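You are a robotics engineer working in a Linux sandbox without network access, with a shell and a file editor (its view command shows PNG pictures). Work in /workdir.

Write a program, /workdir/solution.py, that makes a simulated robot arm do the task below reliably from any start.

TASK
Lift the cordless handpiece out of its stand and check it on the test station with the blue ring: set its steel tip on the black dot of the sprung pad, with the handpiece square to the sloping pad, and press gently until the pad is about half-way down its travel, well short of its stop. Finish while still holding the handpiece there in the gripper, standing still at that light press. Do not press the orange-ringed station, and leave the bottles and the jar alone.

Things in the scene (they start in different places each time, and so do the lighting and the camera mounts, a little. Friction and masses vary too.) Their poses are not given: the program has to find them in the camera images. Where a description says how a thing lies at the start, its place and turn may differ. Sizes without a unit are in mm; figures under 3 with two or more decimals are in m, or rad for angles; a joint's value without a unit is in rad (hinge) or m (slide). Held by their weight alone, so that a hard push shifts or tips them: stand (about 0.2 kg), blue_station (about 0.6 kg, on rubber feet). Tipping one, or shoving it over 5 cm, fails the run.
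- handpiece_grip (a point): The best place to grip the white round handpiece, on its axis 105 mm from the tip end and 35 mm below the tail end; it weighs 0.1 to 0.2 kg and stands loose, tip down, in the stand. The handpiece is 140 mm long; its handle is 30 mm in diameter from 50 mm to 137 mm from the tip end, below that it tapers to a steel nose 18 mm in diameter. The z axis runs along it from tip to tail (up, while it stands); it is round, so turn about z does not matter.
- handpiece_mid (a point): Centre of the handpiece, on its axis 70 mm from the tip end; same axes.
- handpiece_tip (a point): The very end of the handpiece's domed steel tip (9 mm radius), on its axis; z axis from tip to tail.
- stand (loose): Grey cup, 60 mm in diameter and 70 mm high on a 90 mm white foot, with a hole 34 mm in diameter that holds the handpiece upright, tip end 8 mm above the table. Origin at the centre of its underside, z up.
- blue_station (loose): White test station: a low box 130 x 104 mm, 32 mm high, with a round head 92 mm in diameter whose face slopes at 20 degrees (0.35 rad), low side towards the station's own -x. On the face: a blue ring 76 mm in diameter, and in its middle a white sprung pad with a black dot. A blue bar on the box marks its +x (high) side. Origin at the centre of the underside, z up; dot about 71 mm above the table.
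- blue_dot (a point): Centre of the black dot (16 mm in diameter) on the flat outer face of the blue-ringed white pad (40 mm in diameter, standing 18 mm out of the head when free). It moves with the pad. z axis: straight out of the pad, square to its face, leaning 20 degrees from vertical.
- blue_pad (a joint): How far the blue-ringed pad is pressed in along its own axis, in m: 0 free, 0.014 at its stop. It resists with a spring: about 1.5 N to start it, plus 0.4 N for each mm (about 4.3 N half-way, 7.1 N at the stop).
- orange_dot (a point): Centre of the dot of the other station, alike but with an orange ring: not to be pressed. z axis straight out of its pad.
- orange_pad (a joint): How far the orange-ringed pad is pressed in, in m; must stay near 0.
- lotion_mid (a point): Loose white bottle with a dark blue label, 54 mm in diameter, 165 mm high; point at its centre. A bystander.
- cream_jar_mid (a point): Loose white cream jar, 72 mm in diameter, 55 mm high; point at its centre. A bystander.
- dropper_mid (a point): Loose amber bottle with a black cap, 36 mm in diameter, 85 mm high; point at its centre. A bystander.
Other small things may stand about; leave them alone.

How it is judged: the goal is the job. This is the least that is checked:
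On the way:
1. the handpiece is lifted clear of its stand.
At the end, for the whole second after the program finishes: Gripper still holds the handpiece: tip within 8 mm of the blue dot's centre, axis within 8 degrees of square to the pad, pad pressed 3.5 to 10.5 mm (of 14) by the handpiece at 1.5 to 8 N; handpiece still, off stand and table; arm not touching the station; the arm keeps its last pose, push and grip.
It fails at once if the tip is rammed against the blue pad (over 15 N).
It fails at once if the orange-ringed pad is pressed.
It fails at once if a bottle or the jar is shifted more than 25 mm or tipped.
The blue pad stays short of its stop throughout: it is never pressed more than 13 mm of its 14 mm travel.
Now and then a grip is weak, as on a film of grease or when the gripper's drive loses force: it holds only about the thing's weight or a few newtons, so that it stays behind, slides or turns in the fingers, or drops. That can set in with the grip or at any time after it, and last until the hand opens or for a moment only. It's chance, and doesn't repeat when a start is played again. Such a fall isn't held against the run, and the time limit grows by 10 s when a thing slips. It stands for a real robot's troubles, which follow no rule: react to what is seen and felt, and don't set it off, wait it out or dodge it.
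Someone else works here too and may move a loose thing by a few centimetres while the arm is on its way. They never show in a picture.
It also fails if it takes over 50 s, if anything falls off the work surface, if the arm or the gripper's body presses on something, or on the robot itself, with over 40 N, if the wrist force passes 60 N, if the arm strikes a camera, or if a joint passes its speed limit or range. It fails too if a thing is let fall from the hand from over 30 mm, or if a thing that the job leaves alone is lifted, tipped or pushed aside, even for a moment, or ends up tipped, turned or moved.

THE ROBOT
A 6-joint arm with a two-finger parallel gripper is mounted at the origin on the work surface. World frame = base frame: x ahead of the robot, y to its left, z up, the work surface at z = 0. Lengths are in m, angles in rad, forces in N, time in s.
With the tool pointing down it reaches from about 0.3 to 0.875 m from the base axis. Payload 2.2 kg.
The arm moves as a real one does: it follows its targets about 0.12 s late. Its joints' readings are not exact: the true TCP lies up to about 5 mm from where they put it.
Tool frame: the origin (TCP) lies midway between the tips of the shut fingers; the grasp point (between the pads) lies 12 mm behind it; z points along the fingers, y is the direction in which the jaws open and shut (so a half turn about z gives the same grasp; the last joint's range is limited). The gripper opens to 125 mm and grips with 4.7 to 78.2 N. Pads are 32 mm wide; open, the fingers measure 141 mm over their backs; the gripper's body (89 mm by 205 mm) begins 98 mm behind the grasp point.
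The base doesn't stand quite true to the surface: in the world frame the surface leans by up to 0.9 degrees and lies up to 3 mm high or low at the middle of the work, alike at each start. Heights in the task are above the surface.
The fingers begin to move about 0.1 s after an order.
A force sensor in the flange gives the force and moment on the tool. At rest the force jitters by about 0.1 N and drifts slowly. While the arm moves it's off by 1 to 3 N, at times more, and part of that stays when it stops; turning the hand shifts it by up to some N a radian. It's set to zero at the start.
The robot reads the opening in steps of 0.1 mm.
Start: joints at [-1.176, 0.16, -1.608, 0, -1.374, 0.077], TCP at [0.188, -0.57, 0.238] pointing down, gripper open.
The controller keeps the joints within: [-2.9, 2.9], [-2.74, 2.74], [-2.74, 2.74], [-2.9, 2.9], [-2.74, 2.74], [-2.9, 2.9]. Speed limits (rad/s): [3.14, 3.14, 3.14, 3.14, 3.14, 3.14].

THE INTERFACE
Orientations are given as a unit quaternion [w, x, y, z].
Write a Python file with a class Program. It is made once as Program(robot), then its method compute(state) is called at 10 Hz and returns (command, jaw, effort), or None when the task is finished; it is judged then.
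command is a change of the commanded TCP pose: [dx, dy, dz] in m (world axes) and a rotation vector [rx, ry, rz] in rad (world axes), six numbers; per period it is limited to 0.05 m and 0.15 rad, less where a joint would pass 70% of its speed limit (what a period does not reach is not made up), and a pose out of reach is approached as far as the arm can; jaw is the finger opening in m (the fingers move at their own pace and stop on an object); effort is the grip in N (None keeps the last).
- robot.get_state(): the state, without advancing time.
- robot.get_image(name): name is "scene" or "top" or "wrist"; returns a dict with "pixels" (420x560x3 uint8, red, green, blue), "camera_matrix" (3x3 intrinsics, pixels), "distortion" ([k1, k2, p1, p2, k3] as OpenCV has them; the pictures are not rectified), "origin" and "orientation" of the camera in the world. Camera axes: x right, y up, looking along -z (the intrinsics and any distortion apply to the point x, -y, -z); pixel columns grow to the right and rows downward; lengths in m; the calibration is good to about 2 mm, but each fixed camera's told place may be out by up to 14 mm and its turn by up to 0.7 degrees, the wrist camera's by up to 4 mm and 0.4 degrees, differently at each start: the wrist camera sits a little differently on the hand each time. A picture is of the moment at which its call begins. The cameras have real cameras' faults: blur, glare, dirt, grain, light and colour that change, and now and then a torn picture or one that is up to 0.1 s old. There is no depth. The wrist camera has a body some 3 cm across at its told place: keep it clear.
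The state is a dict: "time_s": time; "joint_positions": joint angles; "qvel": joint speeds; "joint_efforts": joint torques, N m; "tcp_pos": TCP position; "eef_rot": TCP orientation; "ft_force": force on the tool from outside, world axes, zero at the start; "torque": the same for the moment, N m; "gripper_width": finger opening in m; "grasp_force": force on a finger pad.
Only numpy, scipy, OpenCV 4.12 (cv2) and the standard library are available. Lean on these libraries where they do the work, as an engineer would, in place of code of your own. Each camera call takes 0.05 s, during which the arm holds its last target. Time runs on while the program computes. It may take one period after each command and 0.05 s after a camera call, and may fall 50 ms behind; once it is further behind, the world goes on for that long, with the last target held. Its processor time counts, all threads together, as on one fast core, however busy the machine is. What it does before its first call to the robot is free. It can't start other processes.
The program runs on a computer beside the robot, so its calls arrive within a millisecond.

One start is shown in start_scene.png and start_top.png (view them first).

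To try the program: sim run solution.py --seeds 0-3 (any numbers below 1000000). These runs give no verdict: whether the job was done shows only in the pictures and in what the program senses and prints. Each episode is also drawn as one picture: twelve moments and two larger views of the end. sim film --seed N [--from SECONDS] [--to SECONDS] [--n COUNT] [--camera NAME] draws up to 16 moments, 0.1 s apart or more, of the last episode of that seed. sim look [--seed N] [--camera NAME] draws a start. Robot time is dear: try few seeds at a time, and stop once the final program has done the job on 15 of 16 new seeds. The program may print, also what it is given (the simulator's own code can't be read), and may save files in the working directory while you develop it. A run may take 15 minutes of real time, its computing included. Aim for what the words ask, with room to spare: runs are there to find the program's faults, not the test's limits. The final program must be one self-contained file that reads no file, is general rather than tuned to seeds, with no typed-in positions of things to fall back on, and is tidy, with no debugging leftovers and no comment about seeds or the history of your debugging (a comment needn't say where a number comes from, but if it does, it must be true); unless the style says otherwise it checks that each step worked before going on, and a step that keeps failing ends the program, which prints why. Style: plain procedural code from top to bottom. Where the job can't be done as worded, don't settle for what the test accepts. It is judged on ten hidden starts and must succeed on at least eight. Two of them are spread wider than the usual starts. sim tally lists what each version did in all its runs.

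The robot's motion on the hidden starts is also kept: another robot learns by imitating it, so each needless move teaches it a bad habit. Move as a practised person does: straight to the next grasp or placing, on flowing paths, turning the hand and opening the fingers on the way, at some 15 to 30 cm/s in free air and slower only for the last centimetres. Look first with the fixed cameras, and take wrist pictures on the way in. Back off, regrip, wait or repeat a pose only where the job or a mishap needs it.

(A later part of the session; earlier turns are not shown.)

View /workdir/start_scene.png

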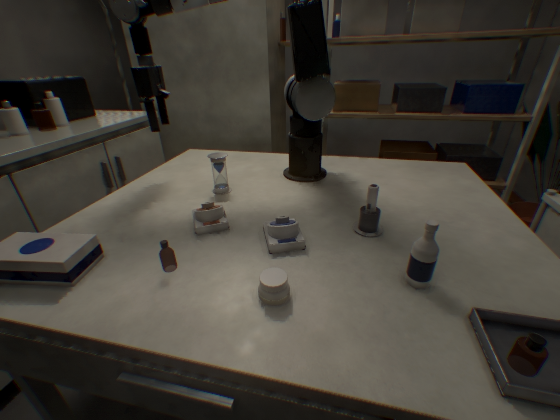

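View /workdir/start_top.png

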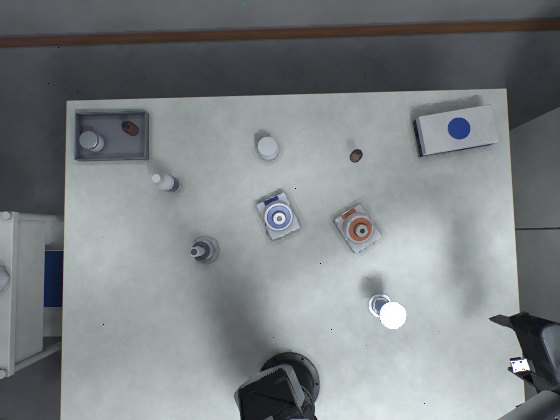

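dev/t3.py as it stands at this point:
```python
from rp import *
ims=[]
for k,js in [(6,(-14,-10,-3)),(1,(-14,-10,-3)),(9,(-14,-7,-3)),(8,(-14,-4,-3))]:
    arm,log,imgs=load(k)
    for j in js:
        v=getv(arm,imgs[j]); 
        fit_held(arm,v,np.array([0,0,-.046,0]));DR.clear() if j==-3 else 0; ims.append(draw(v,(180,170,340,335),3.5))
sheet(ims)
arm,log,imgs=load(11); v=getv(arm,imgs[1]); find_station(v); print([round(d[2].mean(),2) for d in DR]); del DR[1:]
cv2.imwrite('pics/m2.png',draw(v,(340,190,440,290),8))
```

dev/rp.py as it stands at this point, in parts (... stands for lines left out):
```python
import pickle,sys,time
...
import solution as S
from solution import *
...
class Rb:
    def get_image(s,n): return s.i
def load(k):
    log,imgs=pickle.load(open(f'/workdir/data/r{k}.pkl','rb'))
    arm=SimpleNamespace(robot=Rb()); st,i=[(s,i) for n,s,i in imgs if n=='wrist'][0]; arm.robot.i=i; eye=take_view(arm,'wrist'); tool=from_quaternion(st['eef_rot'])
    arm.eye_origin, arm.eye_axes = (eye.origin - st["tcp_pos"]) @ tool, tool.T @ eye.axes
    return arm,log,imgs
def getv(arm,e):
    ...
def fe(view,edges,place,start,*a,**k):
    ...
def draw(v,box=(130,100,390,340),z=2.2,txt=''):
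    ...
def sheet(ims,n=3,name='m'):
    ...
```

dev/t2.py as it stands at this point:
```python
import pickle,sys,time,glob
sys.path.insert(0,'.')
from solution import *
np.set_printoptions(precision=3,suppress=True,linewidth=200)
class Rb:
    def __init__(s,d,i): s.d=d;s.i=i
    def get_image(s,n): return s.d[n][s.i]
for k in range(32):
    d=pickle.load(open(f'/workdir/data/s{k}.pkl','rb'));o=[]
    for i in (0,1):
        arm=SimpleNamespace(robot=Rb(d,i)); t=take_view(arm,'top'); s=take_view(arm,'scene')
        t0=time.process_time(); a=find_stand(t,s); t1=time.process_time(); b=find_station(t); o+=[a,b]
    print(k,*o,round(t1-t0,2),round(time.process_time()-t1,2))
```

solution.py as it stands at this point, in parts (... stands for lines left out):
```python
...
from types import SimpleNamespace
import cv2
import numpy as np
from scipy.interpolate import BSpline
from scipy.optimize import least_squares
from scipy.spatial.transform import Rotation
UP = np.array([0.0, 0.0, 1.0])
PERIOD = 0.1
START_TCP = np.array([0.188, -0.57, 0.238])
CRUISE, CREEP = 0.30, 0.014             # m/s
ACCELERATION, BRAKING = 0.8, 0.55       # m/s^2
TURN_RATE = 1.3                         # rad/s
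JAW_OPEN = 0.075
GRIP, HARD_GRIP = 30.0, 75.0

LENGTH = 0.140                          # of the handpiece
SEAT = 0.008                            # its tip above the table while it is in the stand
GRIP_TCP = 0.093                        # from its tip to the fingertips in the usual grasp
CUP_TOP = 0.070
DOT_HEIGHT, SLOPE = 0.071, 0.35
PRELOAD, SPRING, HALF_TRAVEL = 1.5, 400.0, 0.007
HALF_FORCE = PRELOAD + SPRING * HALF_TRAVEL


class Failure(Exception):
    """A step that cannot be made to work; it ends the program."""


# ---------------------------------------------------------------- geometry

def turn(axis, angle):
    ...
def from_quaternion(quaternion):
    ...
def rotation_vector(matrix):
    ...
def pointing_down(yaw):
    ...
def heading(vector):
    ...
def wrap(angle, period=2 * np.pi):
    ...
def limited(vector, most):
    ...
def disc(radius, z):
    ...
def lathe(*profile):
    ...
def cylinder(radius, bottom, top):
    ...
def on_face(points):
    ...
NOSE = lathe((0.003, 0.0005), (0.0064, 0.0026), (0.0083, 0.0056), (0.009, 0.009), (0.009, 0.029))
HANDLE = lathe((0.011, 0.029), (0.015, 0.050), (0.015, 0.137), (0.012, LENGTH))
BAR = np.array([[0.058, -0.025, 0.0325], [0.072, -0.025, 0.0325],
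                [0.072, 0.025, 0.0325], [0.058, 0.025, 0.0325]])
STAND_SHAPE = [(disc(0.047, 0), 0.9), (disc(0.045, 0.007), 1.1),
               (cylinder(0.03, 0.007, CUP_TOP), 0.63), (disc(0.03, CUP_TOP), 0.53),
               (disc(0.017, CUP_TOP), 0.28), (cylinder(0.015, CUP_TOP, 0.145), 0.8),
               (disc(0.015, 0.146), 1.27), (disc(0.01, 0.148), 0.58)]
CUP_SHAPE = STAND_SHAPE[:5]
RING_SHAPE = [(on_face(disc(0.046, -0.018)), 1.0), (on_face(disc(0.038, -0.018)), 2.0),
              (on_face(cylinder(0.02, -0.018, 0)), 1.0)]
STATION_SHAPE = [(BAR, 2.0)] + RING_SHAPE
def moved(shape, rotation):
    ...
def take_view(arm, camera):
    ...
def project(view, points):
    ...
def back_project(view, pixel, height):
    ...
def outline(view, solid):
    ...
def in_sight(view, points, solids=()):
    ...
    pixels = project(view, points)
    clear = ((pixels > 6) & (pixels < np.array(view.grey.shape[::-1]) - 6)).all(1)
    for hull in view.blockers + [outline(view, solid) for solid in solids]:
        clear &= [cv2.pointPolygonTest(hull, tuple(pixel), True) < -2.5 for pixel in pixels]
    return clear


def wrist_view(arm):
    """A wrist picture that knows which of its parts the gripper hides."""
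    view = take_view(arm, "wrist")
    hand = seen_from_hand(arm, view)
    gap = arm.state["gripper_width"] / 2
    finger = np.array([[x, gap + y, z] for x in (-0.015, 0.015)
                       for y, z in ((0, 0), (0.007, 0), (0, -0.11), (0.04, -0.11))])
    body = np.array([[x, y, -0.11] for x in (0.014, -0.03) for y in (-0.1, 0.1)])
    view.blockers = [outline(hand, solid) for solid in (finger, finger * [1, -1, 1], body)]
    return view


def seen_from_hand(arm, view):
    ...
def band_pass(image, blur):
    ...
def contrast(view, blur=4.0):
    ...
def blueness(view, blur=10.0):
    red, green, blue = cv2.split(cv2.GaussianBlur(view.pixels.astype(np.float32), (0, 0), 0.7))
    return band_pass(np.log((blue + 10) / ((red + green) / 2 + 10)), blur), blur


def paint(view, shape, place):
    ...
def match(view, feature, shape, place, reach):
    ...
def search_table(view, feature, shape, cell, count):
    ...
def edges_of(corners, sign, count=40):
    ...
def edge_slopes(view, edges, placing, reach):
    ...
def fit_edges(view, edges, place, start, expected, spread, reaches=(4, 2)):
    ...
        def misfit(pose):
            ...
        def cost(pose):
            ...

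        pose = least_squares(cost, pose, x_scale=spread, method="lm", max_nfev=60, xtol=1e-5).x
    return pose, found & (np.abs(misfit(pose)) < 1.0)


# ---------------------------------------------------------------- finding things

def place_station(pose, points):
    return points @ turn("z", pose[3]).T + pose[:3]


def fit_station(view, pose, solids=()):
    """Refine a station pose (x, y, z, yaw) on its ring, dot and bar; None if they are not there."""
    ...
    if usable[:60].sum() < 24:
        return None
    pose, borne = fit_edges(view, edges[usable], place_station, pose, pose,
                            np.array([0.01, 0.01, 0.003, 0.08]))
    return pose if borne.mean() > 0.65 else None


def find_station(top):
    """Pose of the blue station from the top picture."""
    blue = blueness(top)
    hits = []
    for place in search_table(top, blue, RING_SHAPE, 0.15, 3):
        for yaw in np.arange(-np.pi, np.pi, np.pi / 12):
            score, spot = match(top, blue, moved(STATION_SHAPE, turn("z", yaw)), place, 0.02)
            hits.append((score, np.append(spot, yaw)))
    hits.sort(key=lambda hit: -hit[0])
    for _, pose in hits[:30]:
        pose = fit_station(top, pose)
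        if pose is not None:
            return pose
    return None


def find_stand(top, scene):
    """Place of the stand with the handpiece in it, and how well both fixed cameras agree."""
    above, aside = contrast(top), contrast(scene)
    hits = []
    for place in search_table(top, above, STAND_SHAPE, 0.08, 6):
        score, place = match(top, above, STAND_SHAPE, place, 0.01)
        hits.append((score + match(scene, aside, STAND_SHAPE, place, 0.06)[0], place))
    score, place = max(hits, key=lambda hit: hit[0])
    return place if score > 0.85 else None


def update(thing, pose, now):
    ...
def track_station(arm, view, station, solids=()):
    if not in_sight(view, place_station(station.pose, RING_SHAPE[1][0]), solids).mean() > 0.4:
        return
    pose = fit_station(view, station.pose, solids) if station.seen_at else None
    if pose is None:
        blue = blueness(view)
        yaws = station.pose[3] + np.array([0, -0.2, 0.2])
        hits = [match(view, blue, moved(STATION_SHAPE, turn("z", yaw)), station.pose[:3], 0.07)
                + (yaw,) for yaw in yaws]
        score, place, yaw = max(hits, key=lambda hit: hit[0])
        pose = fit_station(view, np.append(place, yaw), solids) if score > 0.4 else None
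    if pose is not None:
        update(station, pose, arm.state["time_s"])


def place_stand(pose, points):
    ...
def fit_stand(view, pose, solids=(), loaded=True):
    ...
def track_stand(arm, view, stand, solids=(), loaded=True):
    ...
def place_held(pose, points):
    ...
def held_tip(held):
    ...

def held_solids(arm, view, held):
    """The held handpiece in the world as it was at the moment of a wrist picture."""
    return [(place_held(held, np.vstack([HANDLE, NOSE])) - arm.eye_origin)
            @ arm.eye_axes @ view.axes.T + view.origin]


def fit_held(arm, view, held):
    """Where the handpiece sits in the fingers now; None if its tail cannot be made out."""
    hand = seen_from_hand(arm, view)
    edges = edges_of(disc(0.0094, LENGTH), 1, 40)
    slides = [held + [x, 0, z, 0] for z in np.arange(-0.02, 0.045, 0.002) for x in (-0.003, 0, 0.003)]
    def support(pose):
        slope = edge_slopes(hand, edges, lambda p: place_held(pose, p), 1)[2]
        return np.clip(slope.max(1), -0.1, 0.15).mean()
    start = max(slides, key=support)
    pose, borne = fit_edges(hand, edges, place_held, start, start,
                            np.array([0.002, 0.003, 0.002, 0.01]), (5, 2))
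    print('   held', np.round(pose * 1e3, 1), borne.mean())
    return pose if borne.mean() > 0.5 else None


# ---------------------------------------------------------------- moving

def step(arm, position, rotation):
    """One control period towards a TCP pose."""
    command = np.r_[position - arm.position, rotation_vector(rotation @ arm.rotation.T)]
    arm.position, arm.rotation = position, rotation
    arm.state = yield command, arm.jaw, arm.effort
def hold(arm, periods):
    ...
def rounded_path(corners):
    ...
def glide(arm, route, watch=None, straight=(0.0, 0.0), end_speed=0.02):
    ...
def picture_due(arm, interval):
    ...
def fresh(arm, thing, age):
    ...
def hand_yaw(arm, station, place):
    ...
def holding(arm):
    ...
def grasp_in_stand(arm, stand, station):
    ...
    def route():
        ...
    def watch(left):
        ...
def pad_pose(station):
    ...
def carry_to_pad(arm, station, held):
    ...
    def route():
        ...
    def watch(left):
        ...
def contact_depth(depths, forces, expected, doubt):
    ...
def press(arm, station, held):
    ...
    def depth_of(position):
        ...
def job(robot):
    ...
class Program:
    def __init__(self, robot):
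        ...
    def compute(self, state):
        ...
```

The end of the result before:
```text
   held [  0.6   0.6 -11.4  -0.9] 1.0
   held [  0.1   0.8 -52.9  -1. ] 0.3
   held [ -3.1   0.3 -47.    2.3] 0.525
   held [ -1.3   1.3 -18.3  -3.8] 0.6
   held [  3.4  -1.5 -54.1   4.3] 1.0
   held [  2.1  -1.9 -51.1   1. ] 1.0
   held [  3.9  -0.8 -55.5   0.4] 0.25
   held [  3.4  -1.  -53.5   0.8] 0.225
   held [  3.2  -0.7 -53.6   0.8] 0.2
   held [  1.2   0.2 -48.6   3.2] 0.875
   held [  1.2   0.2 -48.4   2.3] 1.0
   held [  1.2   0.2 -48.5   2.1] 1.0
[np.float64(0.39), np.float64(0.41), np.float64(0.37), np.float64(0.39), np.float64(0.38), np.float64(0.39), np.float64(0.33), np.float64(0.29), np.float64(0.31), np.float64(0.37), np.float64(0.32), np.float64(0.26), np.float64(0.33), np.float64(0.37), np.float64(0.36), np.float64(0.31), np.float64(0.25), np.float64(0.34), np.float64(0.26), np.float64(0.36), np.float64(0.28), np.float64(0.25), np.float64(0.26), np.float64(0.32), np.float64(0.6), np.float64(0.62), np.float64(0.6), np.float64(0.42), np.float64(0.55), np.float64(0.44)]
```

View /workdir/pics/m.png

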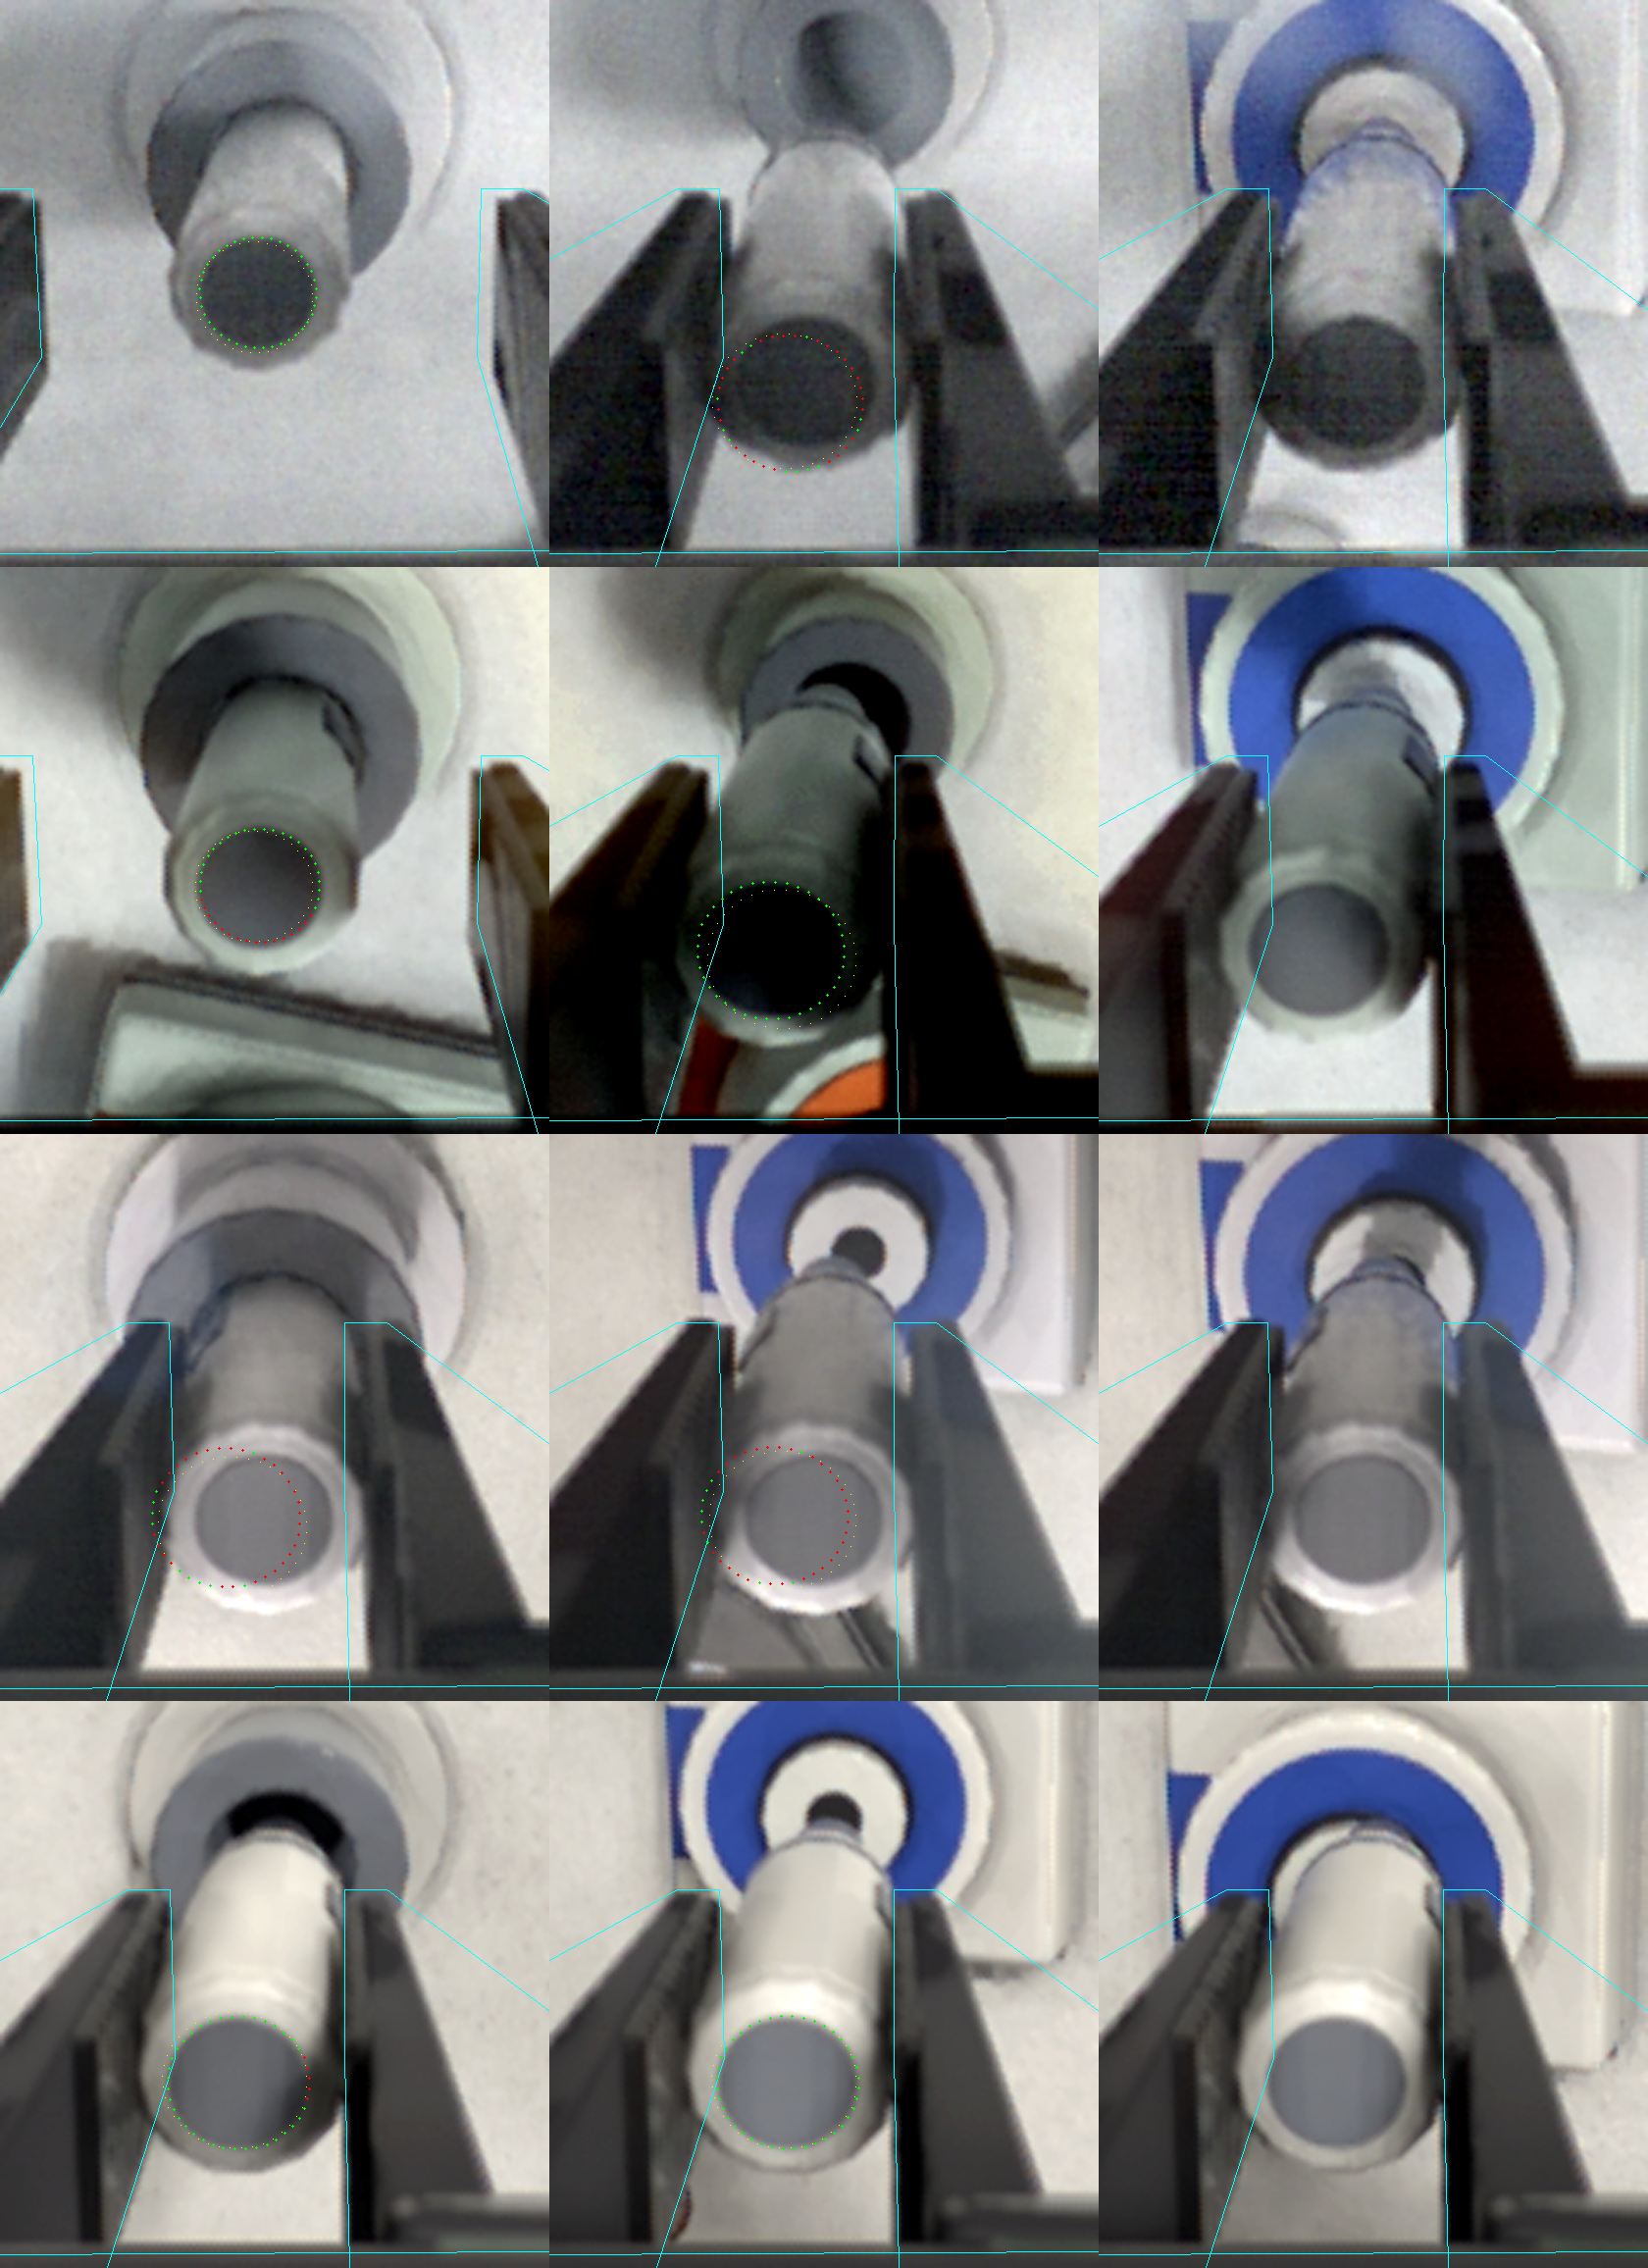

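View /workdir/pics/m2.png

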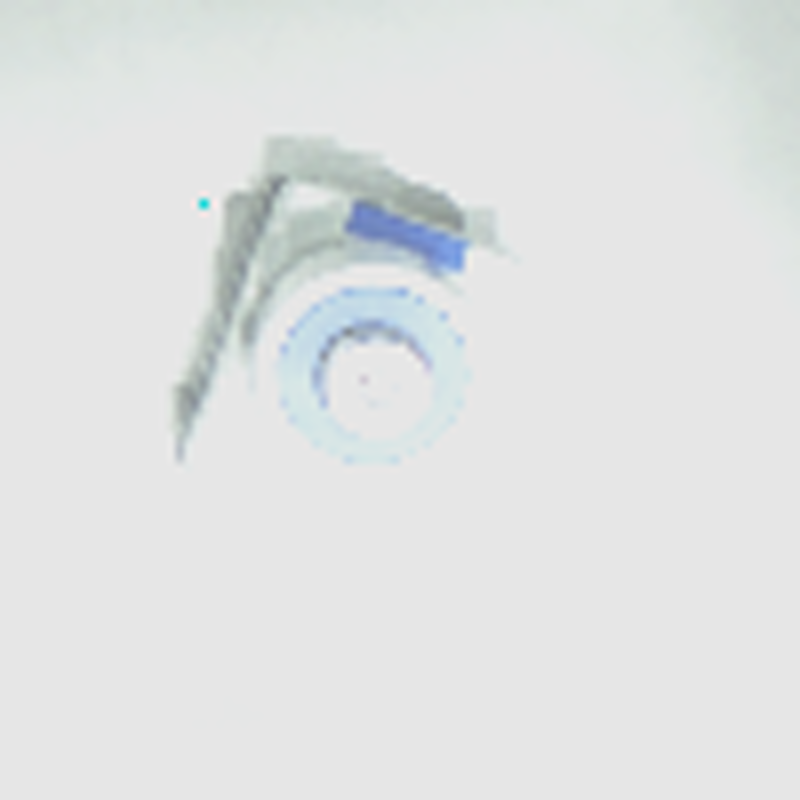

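```bash
cd /workdir; cat > dev/t3.py <<'E'
from rp import *
M=[]
for k in range(32):
    d=pickle.load(open(f'data/s{k}.pkl','rb')); g=cv2.cvtColor(d['wrist'][0]['pixels'],cv2.COLOR_RGB2GRAY).astype(np.float32)
    M.append(g/np.median(g[200:300,200:350]))
ref=M[0][200:320]; out=[]; sh=[]
for m in M:
    w=np.eye(2,3,dtype=np.float32); _,w=cv2.findTransformECC(np.clip(ref,.3,.8),np.clip(m[200:320],.3,.8),w,cv2.MOTION_AFFINE); sh.append(w)
mw=np.mean(sh,0); print(np.array([w@[260,40,1]-[260,40] for w in sh]).T, np.array([w[0,0] for w in sh]).std())
H=lambda w:np.vstack([w,[0,0,1]])
A=np.mean([cv2.warpAffine(m[200:340],(H(w)@np.linalg.inv(H(mw)))[:2],(560,140),flags=cv2.WARP_INVERSE_MAP|cv2.INTER_LINEAR) for m,w in zip(M,sh)],0)
arm,log,imgs=load(4); v=getv(arm,imgs[0]); h=seen_from_hand(arm,v)
im=cv2.cvtColor(cv2.resize(np.clip(A**.7*220,0,255).astype(np.uint8),None,fx=4,fy=4,interpolation=cv2.INTER_CUBIC),cv2.COLOR_GRAY2BGR)
for s in (-1,1):
  for x in (-.012,.012):
    for z in (0,-.02,-.04):
        p=project(h,[x,s*.0625,z])[0]-[0,200]; cv2.circle(im,tuple(((p+.5)*4).astype(int).tolist()),2,(0,0,255),-1)
cv2.imwrite('pics/m.png',im[:,200:1900])
np.set_printoptions(precision=2)
def bp(u,vv,ax,val):
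    f=cv2.undistortPoints(np.array([[[u,vv]]],float),h.matrix,h.distortion); r=h.axes@np.append(f,1); return (h.origin+r*(val-h.origin[ax])/r[ax])*1e3
def cross(prof):
    g=np.abs(np.gradient(prof)); i=g[1:-1].argmax()+1; return i+(g[i-1]-g[i+1])/(2*(g[i-1]+g[i+1]-2*g[i]))
for row in (36,44,52,60,66):
    print('tip',row,bp(138+cross(A[row,138:160]),row+200,2,0),bp(355+cross(A[row,355:376]),row+200,2,0))
for c in (60,80,100,120,130,385,395,410,430,450):
    print('back',c,bp(c,215+cross(A[15:100,c]),0,.011))
E
python3 dev/t3.py
```

View /workdir/pics/m.png

```text
[[ -0.   -5.9   0.2  -1.9  -2.1   0.   -0.   -3.3  -3.2   1.   -5.7   1.5  -2.9   2.4  -0.6  -8.6  -2.3  -2.2   2.6  -4.9  -1.7  -0.6  -0.4  -0.5  -7.4  -6.3  -2.8   3.2  -4.1  -0.6  -1.7   4.2]
 [  0.   -3.4  -0.3  -5.3  -9.9 -12.5  -3.8  -5.   -5.   -5.1  -3.6  -0.6  -6.8  -5.1  -2.5  -4.    0.2  -8.3   2.   -4.7  -4.8  -7.6  -4.4  -1.4 -12.7  -2.5   1.3  -7.5 -10.   -0.9  -3.   -9.7]] 0.01215554
tip 36 [  8.19 -62.55   0.  ] [ 8.05 64.15  0.  ]
tip 44 [  3.37 -62.51   0.  ] [ 3.22 64.16  0.  ]
tip 52 [ -1.49 -62.61   0.  ] [-1.66 64.15  0.  ]
tip 60 [ -6.4  -62.52   0.  ] [-6.58 64.1   0.  ]
tip 66 [-10.11 -62.6   -0.  ] [-10.3   64.11   0.  ]
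back 60 [ 11.   -79.13 -55.69]
back 80 [ 11.   -78.32 -41.23]
back 100 [ 11.   -77.4  -23.64]
back 120 [ 11.   -76.33  -1.89]
back 130 [ 11.   -75.65  10.87]
back 385 [11.   75.69  1.97]
back 395 [ 11.    76.51 -13.91]
back 410 [ 11.    77.55 -33.73]
back 430 [ 11.    78.62 -54.87]
back 450 [ 11.    79.53 -71.39]
```

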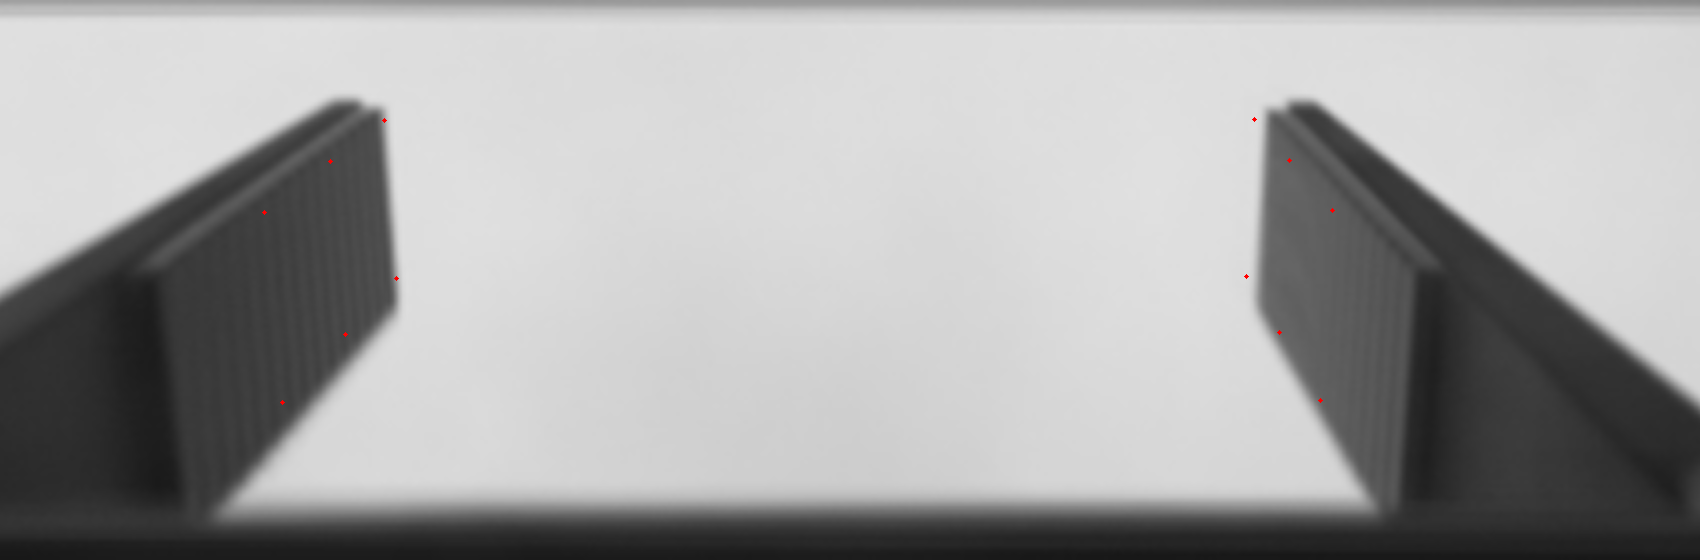

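```bash
cd /workdir; python3 - <<'E'
s=open('solution.py').read()
def rep(a,b,new):
    global s
    i=s.index(a); j=s.index(b,i); s=s[:i]+new+s[j:]
rep("def wrist_view(arm):","    gap = ",'''def wrist_view(arm):
    """A wrist picture that knows which of its parts the gripper hides."""
    view = take_view(arm, "wrist")
    view.origin = view.origin + view.axes @ arm.eye_axes.T @ arm.eye_error
    hand = seen_from_hand(arm, view)
''')
s=s.replace("for x in (-0.015, 0.015)","for x in (-0.017, 0.017)").replace("((0, 0), (0.007, 0), (0, -0.11), (0.04, -0.11))","((0, 0), (0.009, 0), (0, -0.11), (0.025, -0.11))")
s=s.replace("    return band_pass(np.log((blue + 10) / ((red + green) / 2 + 10)), blur), blur",
"""    tint = np.log((blue + 10) / (red + 10))
    return band_pass(np.arcsinh((tint - np.median(tint[::4, ::4])) / 0.04), blur), blur""")
s=s.replace("    red, green, blue = cv2.split","    red, _, blue = cv2.split")
s=s.replace("def place_station(pose",'''def calibrate_eye(arm):
    """Find the wrist camera's place on the hand from where it sees the open pads."""
    tool, gap = from_quaternion(arm.state["eef_rot"]), arm.state["gripper_width"] / 2
    pad = np.array([[-0.016, gap, -0.04], [-0.016, gap, -0.002], [0.016, gap, -0.002]])
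    edges = edges_of(np.vstack([pad, pad[::-1] * [1, -1, 1]]), -1, 200)
    edges = edges[(np.abs(edges[:, 1]) > gap - 1e-6) & (edges[:, 0] < 0.009)]
    for _ in range(4):
        view = take_view(arm, "wrist")
        told = (view.origin - arm.state["tcp_pos"]) @ tool
        arm.eye_origin, arm.eye_axes, none = told, tool.T @ view.axes, np.zeros(3)
        error, borne = fit_edges(seen_from_hand(arm, view), edges, lambda error, p: p - error,
                                 none, none, np.full(3, 0.003), (11, 4, 2))
        if borne.mean() > 0.7:
            arm.eye_origin, arm.eye_error = told + error, error
            return
    raise Failure("the wrist camera does not show the fingers")


def place_station(pose''')
rep("def find_station(top):","def find_stand",'''def match_station(view, blue, pose, reach, turns):
    """The best (score, pose) of the blue marks near a pose, trying the given changes of yaw."""
    hits = []
    for yaw in pose[3] + np.asarray(turns):
        score, place = match(view, blue, moved(STATION_SHAPE, turn("z", yaw)), pose[:3], reach)
        hits.append((score, np.append(place, wrap(yaw))))
    return max(hits, key=lambda hit: hit[0])


def find_station(top):
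    """Pose of the blue station in the top picture, or None."""
    blue = blueness(top)
    score, pose = max((match_station(top, blue, np.append(place, 0), 0.03, ALL_TURNS)
                       for place in search_table(top, blue, RING_SHAPE, 0.15, 3)),
                      key=lambda hit: hit[0])
    print(round(score,2),end=' ')
    if score < 0.5:
        return None
    fitted = fit_station(top, pose)
    return pose if fitted is None else fitted


''')
s=s.replace("HALF_FORCE = PRELOAD + SPRING * HALF_TRAVEL\n","HALF_FORCE = PRELOAD + SPRING * HALF_TRAVEL\nALL_TURNS = np.arange(-np.pi, np.pi, np.pi / 12)\n")
rep("        blue = blueness(view)\n        yaws","    if pose is not None:\n        update(station",'''        score, pose = match_station(view, blueness(view), station.pose, 0.07, (0, -0.25, 0.25))
        pose = fit_station(view, pose, solids) if score > 0.35 else None
''')
rep("def fit_held(","# ---------------------------------------------------------------- moving",'''def handpiece_edges(view, placing):
    """The handpiece's outline and grey marks that face the camera, in its own frame."""
    zero = placing(np.zeros((1, 3)))[0]
    eye = (placing(np.eye(3)) - zero) @ (view.origin - zero)
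    body = np.vstack([NOSE, HANDLE])
    rim = cv2.convexHull(project(view, placing(body)).astype(np.float32), clockwise=True,
                         returnPoints=False)[:, 0]
    edges = edges_of(body[rim], 0, 400)
    run = np.cumsum(np.linalg.norm(np.diff(project(view, placing(edges[:, :3])), axis=0), axis=1))
    edges = [edges[np.searchsorted(run, np.linspace(0, run[-1], 80, endpoint=False))]]
    if eye[2] > LENGTH and eye[2] - LENGTH > np.hypot(*eye[:2]):
        edges.append(edges_of(disc(0.0094, LENGTH), 1, 40))
    else:
        for radius, z, sign in ((0.015, 0.057, -1), (0.015, 0.053, 1), (0.011, 0.029, -1)):
            ring = edges_of(disc(radius, z), sign, 36)
            edges.append(ring[ring[:, :2] @ eye[:2] > 0.5 * radius * np.hypot(*eye[:2])])
    return np.vstack(edges)


def track_held(arm, view, held):
    """Follow the handpiece as it slides or swings between the pads."""
    hand = seen_from_hand(arm, view)
    edges = handpiece_edges(hand, lambda points: place_held(held.pose, points))
    marks = edges[:, 6] != 0
    edges = edges[marks | in_sight(hand, place_held(held.pose, edges[:, :3]))]
    marks = edges[:, 6] != 0
    slides, swings = np.arange(-0.024, 0.0361, 0.0015), np.arange(-0.21, 0.211, 0.015)
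    pivot = np.array([0, 0, -0.018])
    axis = turn("y", np.pi + held.pose[3]) @ UP
    tails = held.pose[:3] - pivot - slides[:, None] * axis
    poses = np.array([np.c_[tails @ turn("y", swing).T + pivot, np.full(len(slides), held.pose[3] + swing)]
                      for swing in swings])
    placing = lambda points: np.concatenate(
        [place_held(np.append(np.zeros(3), row[0, 3]), points) + row[:, None, :3] for row in poses])
    pixels = project(hand, placing(edges[:, :3])).reshape(-1, len(edges), 2)
    tangent = project(hand, placing(edges[:, 3:6])).reshape(pixels.shape) - pixels
    normal = tangent[..., ::-1] * [-1, 1] / (np.linalg.norm(tangent, axis=2)[..., None] + 1e-12)
    image = cv2.GaussianBlur(np.log(view.grey + 15), (0, 0), 0.9)
    outer, inner = (cv2.remap(image, (pixels + side * normal).astype(np.float32), None, cv2.INTER_LINEAR)
                    for side in (1.0, -1.0))
    slope = np.tanh((outer - inner) / 0.12)
    on_marks = (slope[:, marks] * edges[marks, 6]).mean(1)
    on_outline = np.abs(slope[:, ~marks]).mean(1)
    return poses.reshape(-1, 4), on_marks, on_outline


''')
open('solution.py','w').write(s)
r=open('dev/rp.py').read()
i=r.index("    arm=SimpleNamespace(robot=Rb())");j=r.index("    return arm,log")
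r=r[:i]+"    arm=SimpleNamespace(robot=Rb()); arm.state,arm.robot.i=[(s,i) for n,s,i in imgs if n=='wrist'][0]; calibrate_eye(arm); DR.clear()\n"+r[j:]
open('dev/rp.py','w').write(r)
E
cat > dev/t2.py <<'E'
from rp import *
np.set_printoptions(precision=1)
class Rb:
    def __init__(s,d,i): s.d=d;s.i=i
    def get_image(s,n): return s.d[n][s.i if n!='wrist' else 0]
E=[]
for k in range(32):
    d=pickle.load(open(f'/workdir/data/s{k}.pkl','rb'));o=[]
    for i in (0,1):
        arm=SimpleNamespace(robot=Rb(d,i),state=d['st']); t=take_view(arm,'top'); b=find_station(t); o+=[b*1e3 if b is not None else b]
    DR.clear(); calibrate_eye(arm);E.append(arm.eye_error*1e3)
    print(k,*o,E[-1],DR[-1][2].mean().round(2))
print(np.mean(E,0),np.std(E,0))
arm,log,imgs=load(11); print(find_station(getv(arm,imgs[1]))*1e3)
E
python3 dev/t2.py
cat > dev/t3.py <<'E'
from rp import *
for k in (1,4,5,6,7,8,9,10):
    arm,log,imgs=load(k); print(k,arm.eye_error*1e3)
    for e in imgs:
        if e[0]!='wrist' or e[1]['grasp_force']<10: continue
        v=getv(arm,e); h=SimpleNamespace(pose=np.array([0,0,-.046,0])-np.append(arm.eye_error*[-1,0,-1],0)); t=time.process_time()
        P,a,b=track_held(arm,v,h); t=time.process_time()-t; i=(a+b).argmax(); c=len(P)//2-4
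        print('  ',P[i]*1e3,(held_tip(P[i])-held_tip(h.pose))*1e3,'%.2f %.2f | %.2f %.2f | %.2f %.3f'%(a[i],b[i],a[c],b[c],a.max(),t))
E
python3 dev/t3.py
```

```text
0.89 0.89 0 [665.3 129.2   1.6 223.9] [665.3 129.2   1.6 224.3] [ 1.6 -2.1  1.5] 1.0
0.94 0.94 1 [ 553.6 -143.9   -0.2  -81.9] [ 553.6 -143.9   -0.2  -81.4] [1.  1.6 0.5] 1.0
0.92 0.92 2 [ 644.2   46.5    1.  -455.6] [ 644.1   46.6    1.  -453.5] [ 2.2 -1.7 -1. ] 1.0
0.92 0.93 3 [ 592.  -208.     1.  -346.4] [ 592.1 -208.     1.  -346.6] [-0.8 -1.1  1.8] 1.0
0.93 0.93 4 [ 494.3  -80.3   -0.3 -333.4] [ 494.3  -80.3   -0.3 -333.2] [-1.4 -1.3 -2.8] 1.0
0.89 0.89 5 [ 550.4  312.4   -0.4 -476.4] [ 550.4  312.4   -0.4 -476.5] [-3.7 -2.  -1.6] 1.0
0.9 0.9 6 [ 618.6  174.8    0.6 -169.7] [ 618.5  174.6    0.8 -166.8] [-0.3 -2.3  2.9] 1.0
0.95 0.95 7 [508.8  19.3  -0.6 321.9] [508.8  19.3  -0.6 321.8] [-0.2 -0.3  1.1] 1.0
0.89 0.89 8 [ 594.1 -320.6    1.9 -155.3] [ 594.1 -320.9    2.  -121. ] [0.3 0.2 0.5] 1.0
0.89 0.89 9 [508.1 -50.4   0.4 412.6] [508.1 -50.5   0.4 408.8] [-0.8 -2.8  0.8] 1.0
0.95 0.94 10 [590.5 -60.3  -0.4 326.7] [590.5 -60.3  -0.4 326.4] [ 1.5  1.6 -1.8] 1.0
0.91 0.77 11 [ 457.4 -323.3    0.9 -368.6] [ 457.3 -325.7   -0.  -261.8] [ 2.3 -2.6 -1.5] 1.0
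0.93 0.93 12 [ 464.   -82.6   -0.7 -395.5] [ 463.9  -82.8   -0.7 -377.5] [-1.8 -0.5  2.5] 1.0
0.93 0.93 13 [ 442.1  -63.6    0.2 -501.9] [ 442.1  -63.6    0.2 -499.9] [-0.8 -3.3  1.6] 1.0
0.93 0.93 14 [ 443.4 -286.2    0.3  220.3] [ 443.4 -286.3    0.3  221.4] [ 1.  -1.8  0.6] 1.0
0.94 0.93 15 [ 549.6 -221.5    0.8 -158.4] [ 549.6 -221.5    0.7 -157.1] [-0.8  2.7  2.5] 1.0
0.92 0.92 16 [ 557.4 -106.5    0.4  347.5] [ 557.4 -106.5    0.3  346.7] [ 1.6 -0.5  1.9] 1.0
0.9 0.9 17 [ 484.6 -206.1   -0.3  105.2] [ 484.6 -206.1   -0.3  104.9] [-3.  -0.5  2.3] 1.0
0.9 0.9 18 [ 434.  -312.1   -1.5   70.5] [ 434.  -312.    -1.3   70.3] [ 1.7 -1.5  2. ] 1.0
0.93 0.93 19 [ 592.8 -180.8    0.    46.3] [ 592.8 -180.8    0.    46.2] [-0.1  1.2 -0.2] 1.0
0.87 0.87 20 [ 467.6 -179.6    2.1  485.1] [ 467.6 -179.6    2.1  485.5] [-0.5 -1.2  1.7] 1.0
0.86 0.86 21 [ 621.9  261.8    1.8 -364.4] [ 621.9  261.8    1.8 -364.2] [-1.9 -1.5  0.8] 1.0
0.94 0.94 22 [542.5  82.6   0.6 324.5] [542.5  82.6   0.6 324.9] [ 0.7 -1.8 -1.4] 1.0
0.96 0.96 23 [ 621.3   68.6    0.  -294.2] [ 621.3   68.6    0.  -294. ] [ 0.5 -1.6  3. ] 1.0
0.91 0.91 24 [ 472.1   50.4   -0.2 -416.4] [ 472.1   50.4   -0.2 -416.1] [-3.8  2.  -0.9] 1.0
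0.94 0.95 25 [405.5 -98.1  -1.1 288.5] [405.5 -98.   -1.2 288.3] [1.  1.6 0.5] 1.0
0.94 0.94 26 [ 540.7 -237.7    0.2 -332. ] [ 540.7 -237.7    0.2 -331.9] [2.5 0.1 0.7] 1.0
0.96 0.96 27 [ 576.3  -35.6    0.2 -298.1] [ 576.3  -35.6    0.2 -298. ] [-1.1 -3.8 -1.6] 1.0
0.92 0.92 28 [ 632.1 -150.5    0.6  467.4] [ 632.1 -150.5    0.6  467.6] [-2.7  0.5 -1.8] 1.0
0.94 0.94 29 [ 584.    60.7   -0.7 -110. ] [ 584.    60.7   -0.7 -110.2] [ 1.7 -1.6  2. ] 1.0
0.92 0.92 30 [ 576.   243.3   -0.8 -395.5] [ 576.   243.3   -0.8 -394.7] [ 1.2 -0.9 -1.6] 1.0
0.91 0.91 31 [ 584.8    2.1    0.3 -312.9] [ 584.8    2.1    0.4 -314.8] [-2.8 -4.1  0.1] 1.0
[-0.2 -0.9  0.5] [1.8 1.7 1.6]
0.77 [ 457.3 -325.7   -0.  -261.8]
1 [1.  1.7 0.6]
   [  1.4   0.  -46.9 -15. ] [-1.7  0.  -1.5] 0.97 0.92 | 0.92 0.87 | 0.99 0.025
   [  1.4   0.  -46.9 -15. ] [-1.7  0.  -1.5] 0.97 0.92 | 0.94 0.87 | 0.99 0.022
   [  1.    0.  -45.4  -0. ] [0. 0. 0.] 0.94 0.93 | 0.94 0.93 | 0.98 0.024
   [  1.    0.  -46.9  -0. ] [ 0.   0.  -1.5] 0.76 0.84 | 0.76 0.83 | 0.87 0.030
   [  0.6   0.  -45.4  15. ] [ 1.7  0.  -0. ] 0.89 0.73 | 0.92 0.66 | 0.97 0.028
   [  1.    0.  -45.4  -0. ] [0. 0. 0.] 0.89 0.73 | 0.89 0.73 | 0.97 0.029
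   [  1.    0.  -45.4  -0. ] [0. 0. 0.] 0.84 0.81 | 0.84 0.81 | 0.94 0.028
   [  2.3   0.  -48.4 -45. ] [-4.9  0.  -3.1] 0.91 0.50 | 0.82 0.57 | 0.92 0.027
   [  1.4   0.  -46.9 -15. ] [-1.7  0.  -1.5] 0.84 0.59 | 0.77 0.63 | 0.90 0.024
   [  1.    0.  -45.4  -0. ] [0. 0. 0.] 0.78 0.67 | 0.78 0.67 | 0.92 0.026
   [  1.    0.  -45.4  -0. ] [0. 0. 0.] 0.75 0.69 | 0.75 0.69 | 0.91 0.025
   [  1.    0.  -45.4  -0. ] [0. 0. 0.] 0.75 0.69 | 0.75 0.69 | 0.91 0.024
4 [-1.5 -1.2 -2.7]
   [ -1.    0.  -48.8 -15. ] [-1.6  0.  -0. ] 0.98 0.96 | 0.99 0.89 | 0.99 0.026
   [ -1.    0.  -48.8 -15. ] [-1.6  0.  -0. ] 0.98 0.94 | 0.99 0.89 | 0.99 0.023
   [ -1.9   0.  -47.2  15. ] [1.7 0.  1.5] 0.99 0.98 | 0.98 0.94 | 0.99 0.024
   [ -1.9   0.  -47.2  15. ] [1.7 0.  1.5] 0.98 0.93 | 0.97 0.89 | 0.98 0.027
   [ -1.5   0.  -47.2  -0. ] [0.  0.  1.5] 0.98 0.72 | 0.98 0.72 | 0.99 0.024
   [ -1.5   0.  -47.2  -0. ] [0.  0.  1.5] 0.98 0.70 | 0.98 0.67 | 0.99 0.023
   [ -1.    0.  -48.8 -15. ] [-1.6  0.  -0. ] 0.98 0.79 | 0.98 0.69 | 0.99 0.022
   [ -1.5   0.  -47.2  -0. ] [0.  0.  1.5] 0.98 0.82 | 0.98 0.78 | 0.98 0.022
   [ -1.5   0.  -47.2  -0. ] [0.  0.  1.5] 0.98 0.89 | 0.99 0.85 | 0.99 0.023
   [ -1.9   0.  -47.2  15. ] [1.7 0.  1.5] 0.99 0.92 | 0.98 0.85 | 0.99 0.022
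   [ -1.9   0.  -47.2  15. ] [1.7 0.  1.5] 0.99 0.92 | 0.98 0.85 | 0.99 0.024
5 [-3.8 -2.  -1.5]
   [ -3.3   0.  -49.  -15. ] [-1.6  0.  -1.6] 0.87 0.92 | 0.91 0.86 | 0.93 0.021
   [ -2.3   0.  -50.6 -45. ] [-4.8  0.  -3.3] 0.78 0.95 | 0.92 0.76 | 0.95 0.021
   [ -3.8   0.  -47.5  -0. ] [0. 0. 0.] 0.90 0.95 | 0.90 0.95 | 0.93 0.020
   [ -3.8   0.  -47.5  -0. ] [0. 0. 0.] 0.90 0.69 | 0.90 0.69 | 0.92 0.021
   [ -3.3   0.  -49.  -15. ] [-1.6  0.  -1.6] 0.87 0.63 | 0.90 0.57 | 0.93 0.021
   [ -3.8   0.  -49.   -0. ] [ 0.   0.  -1.5] 0.88 0.83 | 0.91 0.80 | 0.94 0.021
   [ -3.8   0.  -49.   -0. ] [ 0.   0.  -1.5] 0.87 0.82 | 0.89 0.79 | 0.92 0.021
   [ -3.8   0.  -49.   -0. ] [ 0.   0.  -1.5] 0.83 0.87 | 0.85 0.84 | 0.87 0.020
   [ -3.3   0.  -49.  -15. ] [-1.6  0.  -1.6] 0.63 0.83 | 0.64 0.78 | 0.64 0.021
   [ -3.3   0.  -47.5 -15. ] [-1.7  0.  -0.1] 0.52 0.69 | 0.52 0.68 | 0.52 0.020
   [ -3.3   0.  -49.  -15. ] [-1.6  0.  -1.6] 0.51 0.81 | 0.52 0.80 | 0.52 0.022
   [ -3.8   0.  -47.5  -0. ] [0. 0. 0.] 0.48 0.84 | 0.48 0.84 | 0.49 0.021
   [ -3.3   0.  -49.  -15. ] [-1.6  0.  -1.6] 0.45 0.79 | 0.46 0.74 | 0.46 0.020
   [ -3.3   0.  -49.  -15. ] [-1.6  0.  -1.6] 0.50 0.79 | 0.50 0.77 | 0.50 0.021
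   [ -3.3   0.  -49.  -15. ] [-1.6  0.  -1.6] 0.51 0.79 | 0.51 0.77 | 0.51 0.022
6 [-0.3 -2.2  3. ]
   [  0.   0. -43. -15.] [-1.7  0.  -0. ] 0.90 0.86 | 0.91 0.86 | 0.93 0.022
   [ -0.3   0.  -41.5  -0. ] [0.  0.  1.5] 0.91 0.88 | 0.93 0.84 | 0.93 0.021
   [ -0.3   0.  -41.5  -0. ] [0.  0.  1.5] 0.90 0.95 | 0.90 0.92 | 0.91 0.020
   [  0.   0. -43. -15.] [-1.7  0.  -0. ] 0.90 0.77 | 0.90 0.70 | 0.92 0.021
   [ -0.3   0.  -41.5  -0. ] [0.  0.  1.5] 0.91 0.76 | 0.92 0.72 | 0.94 0.021
   [ -0.3   0.  -43.   -0. ] [0. 0. 0.] 0.90 0.62 | 0.90 0.62 | 0.92 0.022
   [ -0.3   0.  -43.   -0. ] [0. 0. 0.] 0.89 0.71 | 0.89 0.71 | 0.89 0.022
   [ -0.7   0.  -41.5  15. ] [1.7 0.  1.5] 0.84 0.95 | 0.84 0.86 | 0.85 0.023
   [ -0.7   0.  -41.5  15. ] [1.7 0.  1.5] 0.82 0.83 | 0.83 0.80 | 0.83 0.021
   [ -1.3   0.  -40.   45. ] [5.3 0.  2.9] 0.88 0.83 | 0.88 0.79 | 0.89 0.021
   [  0.   0. -43. -15.] [-1.7  0.  -0. ] 0.83 0.84 | 0.85 0.81 | 0.86 0.021
   [  0.   0. -43. -15.] [-1.7  0.  -0. ] 0.86 0.84 | 0.89 0.81 | 0.89 0.021
7 [-0.3 -0.2  1.2]
   [  0.6   0.  -46.3 -30. ] [-3.3  0.  -1.6] 0.98 0.92 | 0.99 0.84 | 0.99 0.022
   [  0.6   0.  -46.3 -30. ] [-3.3  0.  -1.6] 0.99 0.93 | 0.99 0.84 | 0.99 0.020
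   [ -0.3   0.  -44.8  -0. ] [0. 0. 0.] 0.98 0.97 | 0.98 0.97 | 0.98 0.020
   [  0.6   0.  -46.3 -30. ] [-3.3  0.  -1.6] 0.97 0.78 | 0.98 0.74 | 0.98 0.020
   [ -0.3   0.  -44.8  -0. ] [0. 0. 0.] 0.98 0.76 | 0.98 0.76 | 0.98 0.020
   [ -0.3   0.  -44.8  -0. ] [0. 0. 0.] 0.99 0.76 | 0.99 0.76 | 0.99 0.020
   [ -1.4   0.  -43.3  45. ] [5.2 0.  1.4] 0.96 0.87 | 0.98 0.81 | 0.98 0.020
   [ -0.3   0.  -44.8  -0. ] [0. 0. 0.] 0.98 0.92 | 0.98 0.92 | 0.98 0.021
   [ -0.3   0.  -44.8  -0. ] [0. 0. 0.] 0.98 0.92 | 0.98 0.92 | 0.98 0.020
   [ -0.3   0.  -44.8  -0. ] [0. 0. 0.] 0.98 0.90 | 0.98 0.90 | 0.98 0.021
   [ -0.3   0.  -44.8  -0. ] [0. 0. 0.] 0.97 0.86 | 0.97 0.86 | 0.97 0.020
   [ -0.3   0.  -44.8  -0. ] [0. 0. 0.] 0.97 0.86 | 0.97 0.86 | 0.97 0.018
8 [0.2 0.3 0.6]
   [  0.6   0.  -45.4 -15. ] [-1.7  0.  -0. ] 0.78 0.95 | 0.80 0.88 | 0.80 0.017
   [  0.6   0.  -45.4 -15. ] [-1.7  0.  -0. ] 0.78 0.95 | 0.80 0.89 | 0.80 0.017
   [  0.2   0.  -45.4  -0. ] [0. 0. 0.] 0.76 0.96 | 0.76 0.96 | 0.76 0.017
   [  0.2   0.  -45.4  -0. ] [0. 0. 0.] 0.78 0.94 | 0.78 0.94 | 0.78 0.018
   [ -0.2   0.  -43.9  15. ] [1.7 0.  1.5] 0.81 0.70 | 0.82 0.68 | 0.83 0.017
   [  0.6   0.  -45.4 -15. ] [-1.7  0.  -0. ] 0.84 0.80 | 0.85 0.78 | 0.85 0.018
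   [ -0.2   0.  -43.9  15. ] [1.7 0.  1.5] 0.81 0.80 | 0.81 0.77 | 0.81 0.018
   [ -0.2   0.  -45.4  15. ] [ 1.7  0.  -0. ] 0.77 0.84 | 0.80 0.80 | 0.80 0.017
   [  0.2   0.  -45.4  -0. ] [0. 0. 0.] 0.86 0.82 | 0.86 0.82 | 0.86 0.018
   [  0.2   0.  -45.4  -0. ] [0. 0. 0.] 0.91 0.84 | 0.91 0.84 | 0.91 0.018
   [  1.1   0.  -46.9 -30. ] [-3.3  0.  -1.5] 0.91 0.71 | 0.93 0.69 | 0.93 0.018
   [  0.2   0.  -45.4  -0. ] [0. 0. 0.] 0.93 0.78 | 0.93 0.78 | 0.93 0.018
   [  0.2   0.  -45.4  -0. ] [0. 0. 0.] 0.93 0.74 | 0.93 0.74 | 0.93 0.018
   [  0.2   0.  -45.4  -0. ] [0. 0. 0.] 0.95 0.73 | 0.95 0.73 | 0.95 0.017
   [  0.2   0.  -45.4  -0. ] [0. 0. 0.] 0.95 0.72 | 0.95 0.72 | 0.95 0.019
9 [-0.9 -2.8  0.9]
   [ -0.4   0.  -46.6 -15. ] [-1.7  0.  -1.5] 0.79 0.51 | 0.81 0.42 | 0.84 0.017
   [ -0.4   0.  -46.6 -15. ] [-1.7  0.  -1.5] 0.79 0.51 | 0.81 0.43 | 0.85 0.017
   [ -0.4   0.  -46.6 -15. ] [-1.7  0.  -1.5] 0.79 0.63 | 0.81 0.54 | 0.84 0.018
   [ -1.3   0.  -45.1  15. ] [1.7 0.  0. ] 0.81 0.47 | 0.80 0.47 | 0.83 0.019
   [ -0.9   0.  -46.6  -0. ] [ 0.   0.  -1.5] 0.75 0.61 | 0.79 0.56 | 0.83 0.018
   [ -0.4   0.  -46.6 -15. ] [-1.7  0.  -1.5] 0.63 0.52 | 0.66 0.47 | 0.71 0.018
   [ -0.9   0.  -45.1  -0. ] [0. 0. 0.] 0.65 0.67 | 0.65 0.67 | 0.69 0.019
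   [ -1.3   0.  -45.1  15. ] [1.7 0.  0. ] 0.63 0.77 | 0.63 0.73 | 0.67 0.019
   [ -0.9   0.  -45.1  -0. ] [0. 0. 0.] 0.61 0.76 | 0.61 0.76 | 0.66 0.019
   [ -0.4   0.  -46.6 -15. ] [-1.7  0.  -1.5] 0.58 0.70 | 0.61 0.66 | 0.67 0.019
   [ -0.4   0.  -46.6 -15. ] [-1.7  0.  -1.5] 0.57 0.71 | 0.60 0.65 | 0.66 0.018
   [ -1.3   0.  -45.1  15. ] [1.7 0.  0. ] 0.63 0.72 | 0.62 0.69 | 0.68 0.018
   [ -0.9   0.  -45.1  -0. ] [0. 0. 0.] 0.63 0.67 | 0.63 0.67 | 0.68 0.018
   [ -0.9   0.  -45.1  -0. ] [0. 0. 0.] 0.63 0.67 | 0.63 0.67 | 0.67 0.018
10 [ 1.5  1.6 -1.7]
   [  2.4   0.  -49.1 -30. ] [-3.3  0.  -1.5] 0.97 0.66 | 0.97 0.59 | 0.98 0.018
   [  2.4   0.  -49.1 -30. ] [-3.3  0.  -1.5] 0.96 0.66 | 0.97 0.59 | 0.98 0.018
   [  1.5   0.  -46.2  -0. ] [0.  0.  1.5] 0.90 0.81 | 0.96 0.71 | 0.97 0.018
   [  1.5   0.  -47.7  -0. ] [0. 0. 0.] 0.93 0.59 | 0.93 0.59 | 0.94 0.018
   [  1.5   0.  -47.7  -0. ] [0. 0. 0.] 0.94 0.72 | 0.94 0.72 | 0.95 0.019
   [  1.5   0.  -47.7  -0. ] [0. 0. 0.] 0.95 0.70 | 0.95 0.70 | 0.95 0.019
   [  1.5   0.  -47.7  -0. ] [0. 0. 0.] 0.95 0.66 | 0.95 0.66 | 0.95 0.017
   [  1.5   0.  -47.7  -0. ] [0. 0. 0.] 0.95 0.60 | 0.95 0.60 | 0.96 0.019
   [  1.9   0.  -49.2 -15. ] [-1.6  0.  -1.5] 0.96 0.64 | 0.96 0.64 | 0.96 0.020
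   [  1.    0.  -47.7  15. ] [ 1.7  0.  -0. ] 0.94 0.67 | 0.96 0.64 | 0.97 0.020
   [  1.    0.  -47.7  15. ] [ 1.7  0.  -0. ] 0.94 0.67 | 0.96 0.64 | 0.97 0.020
```

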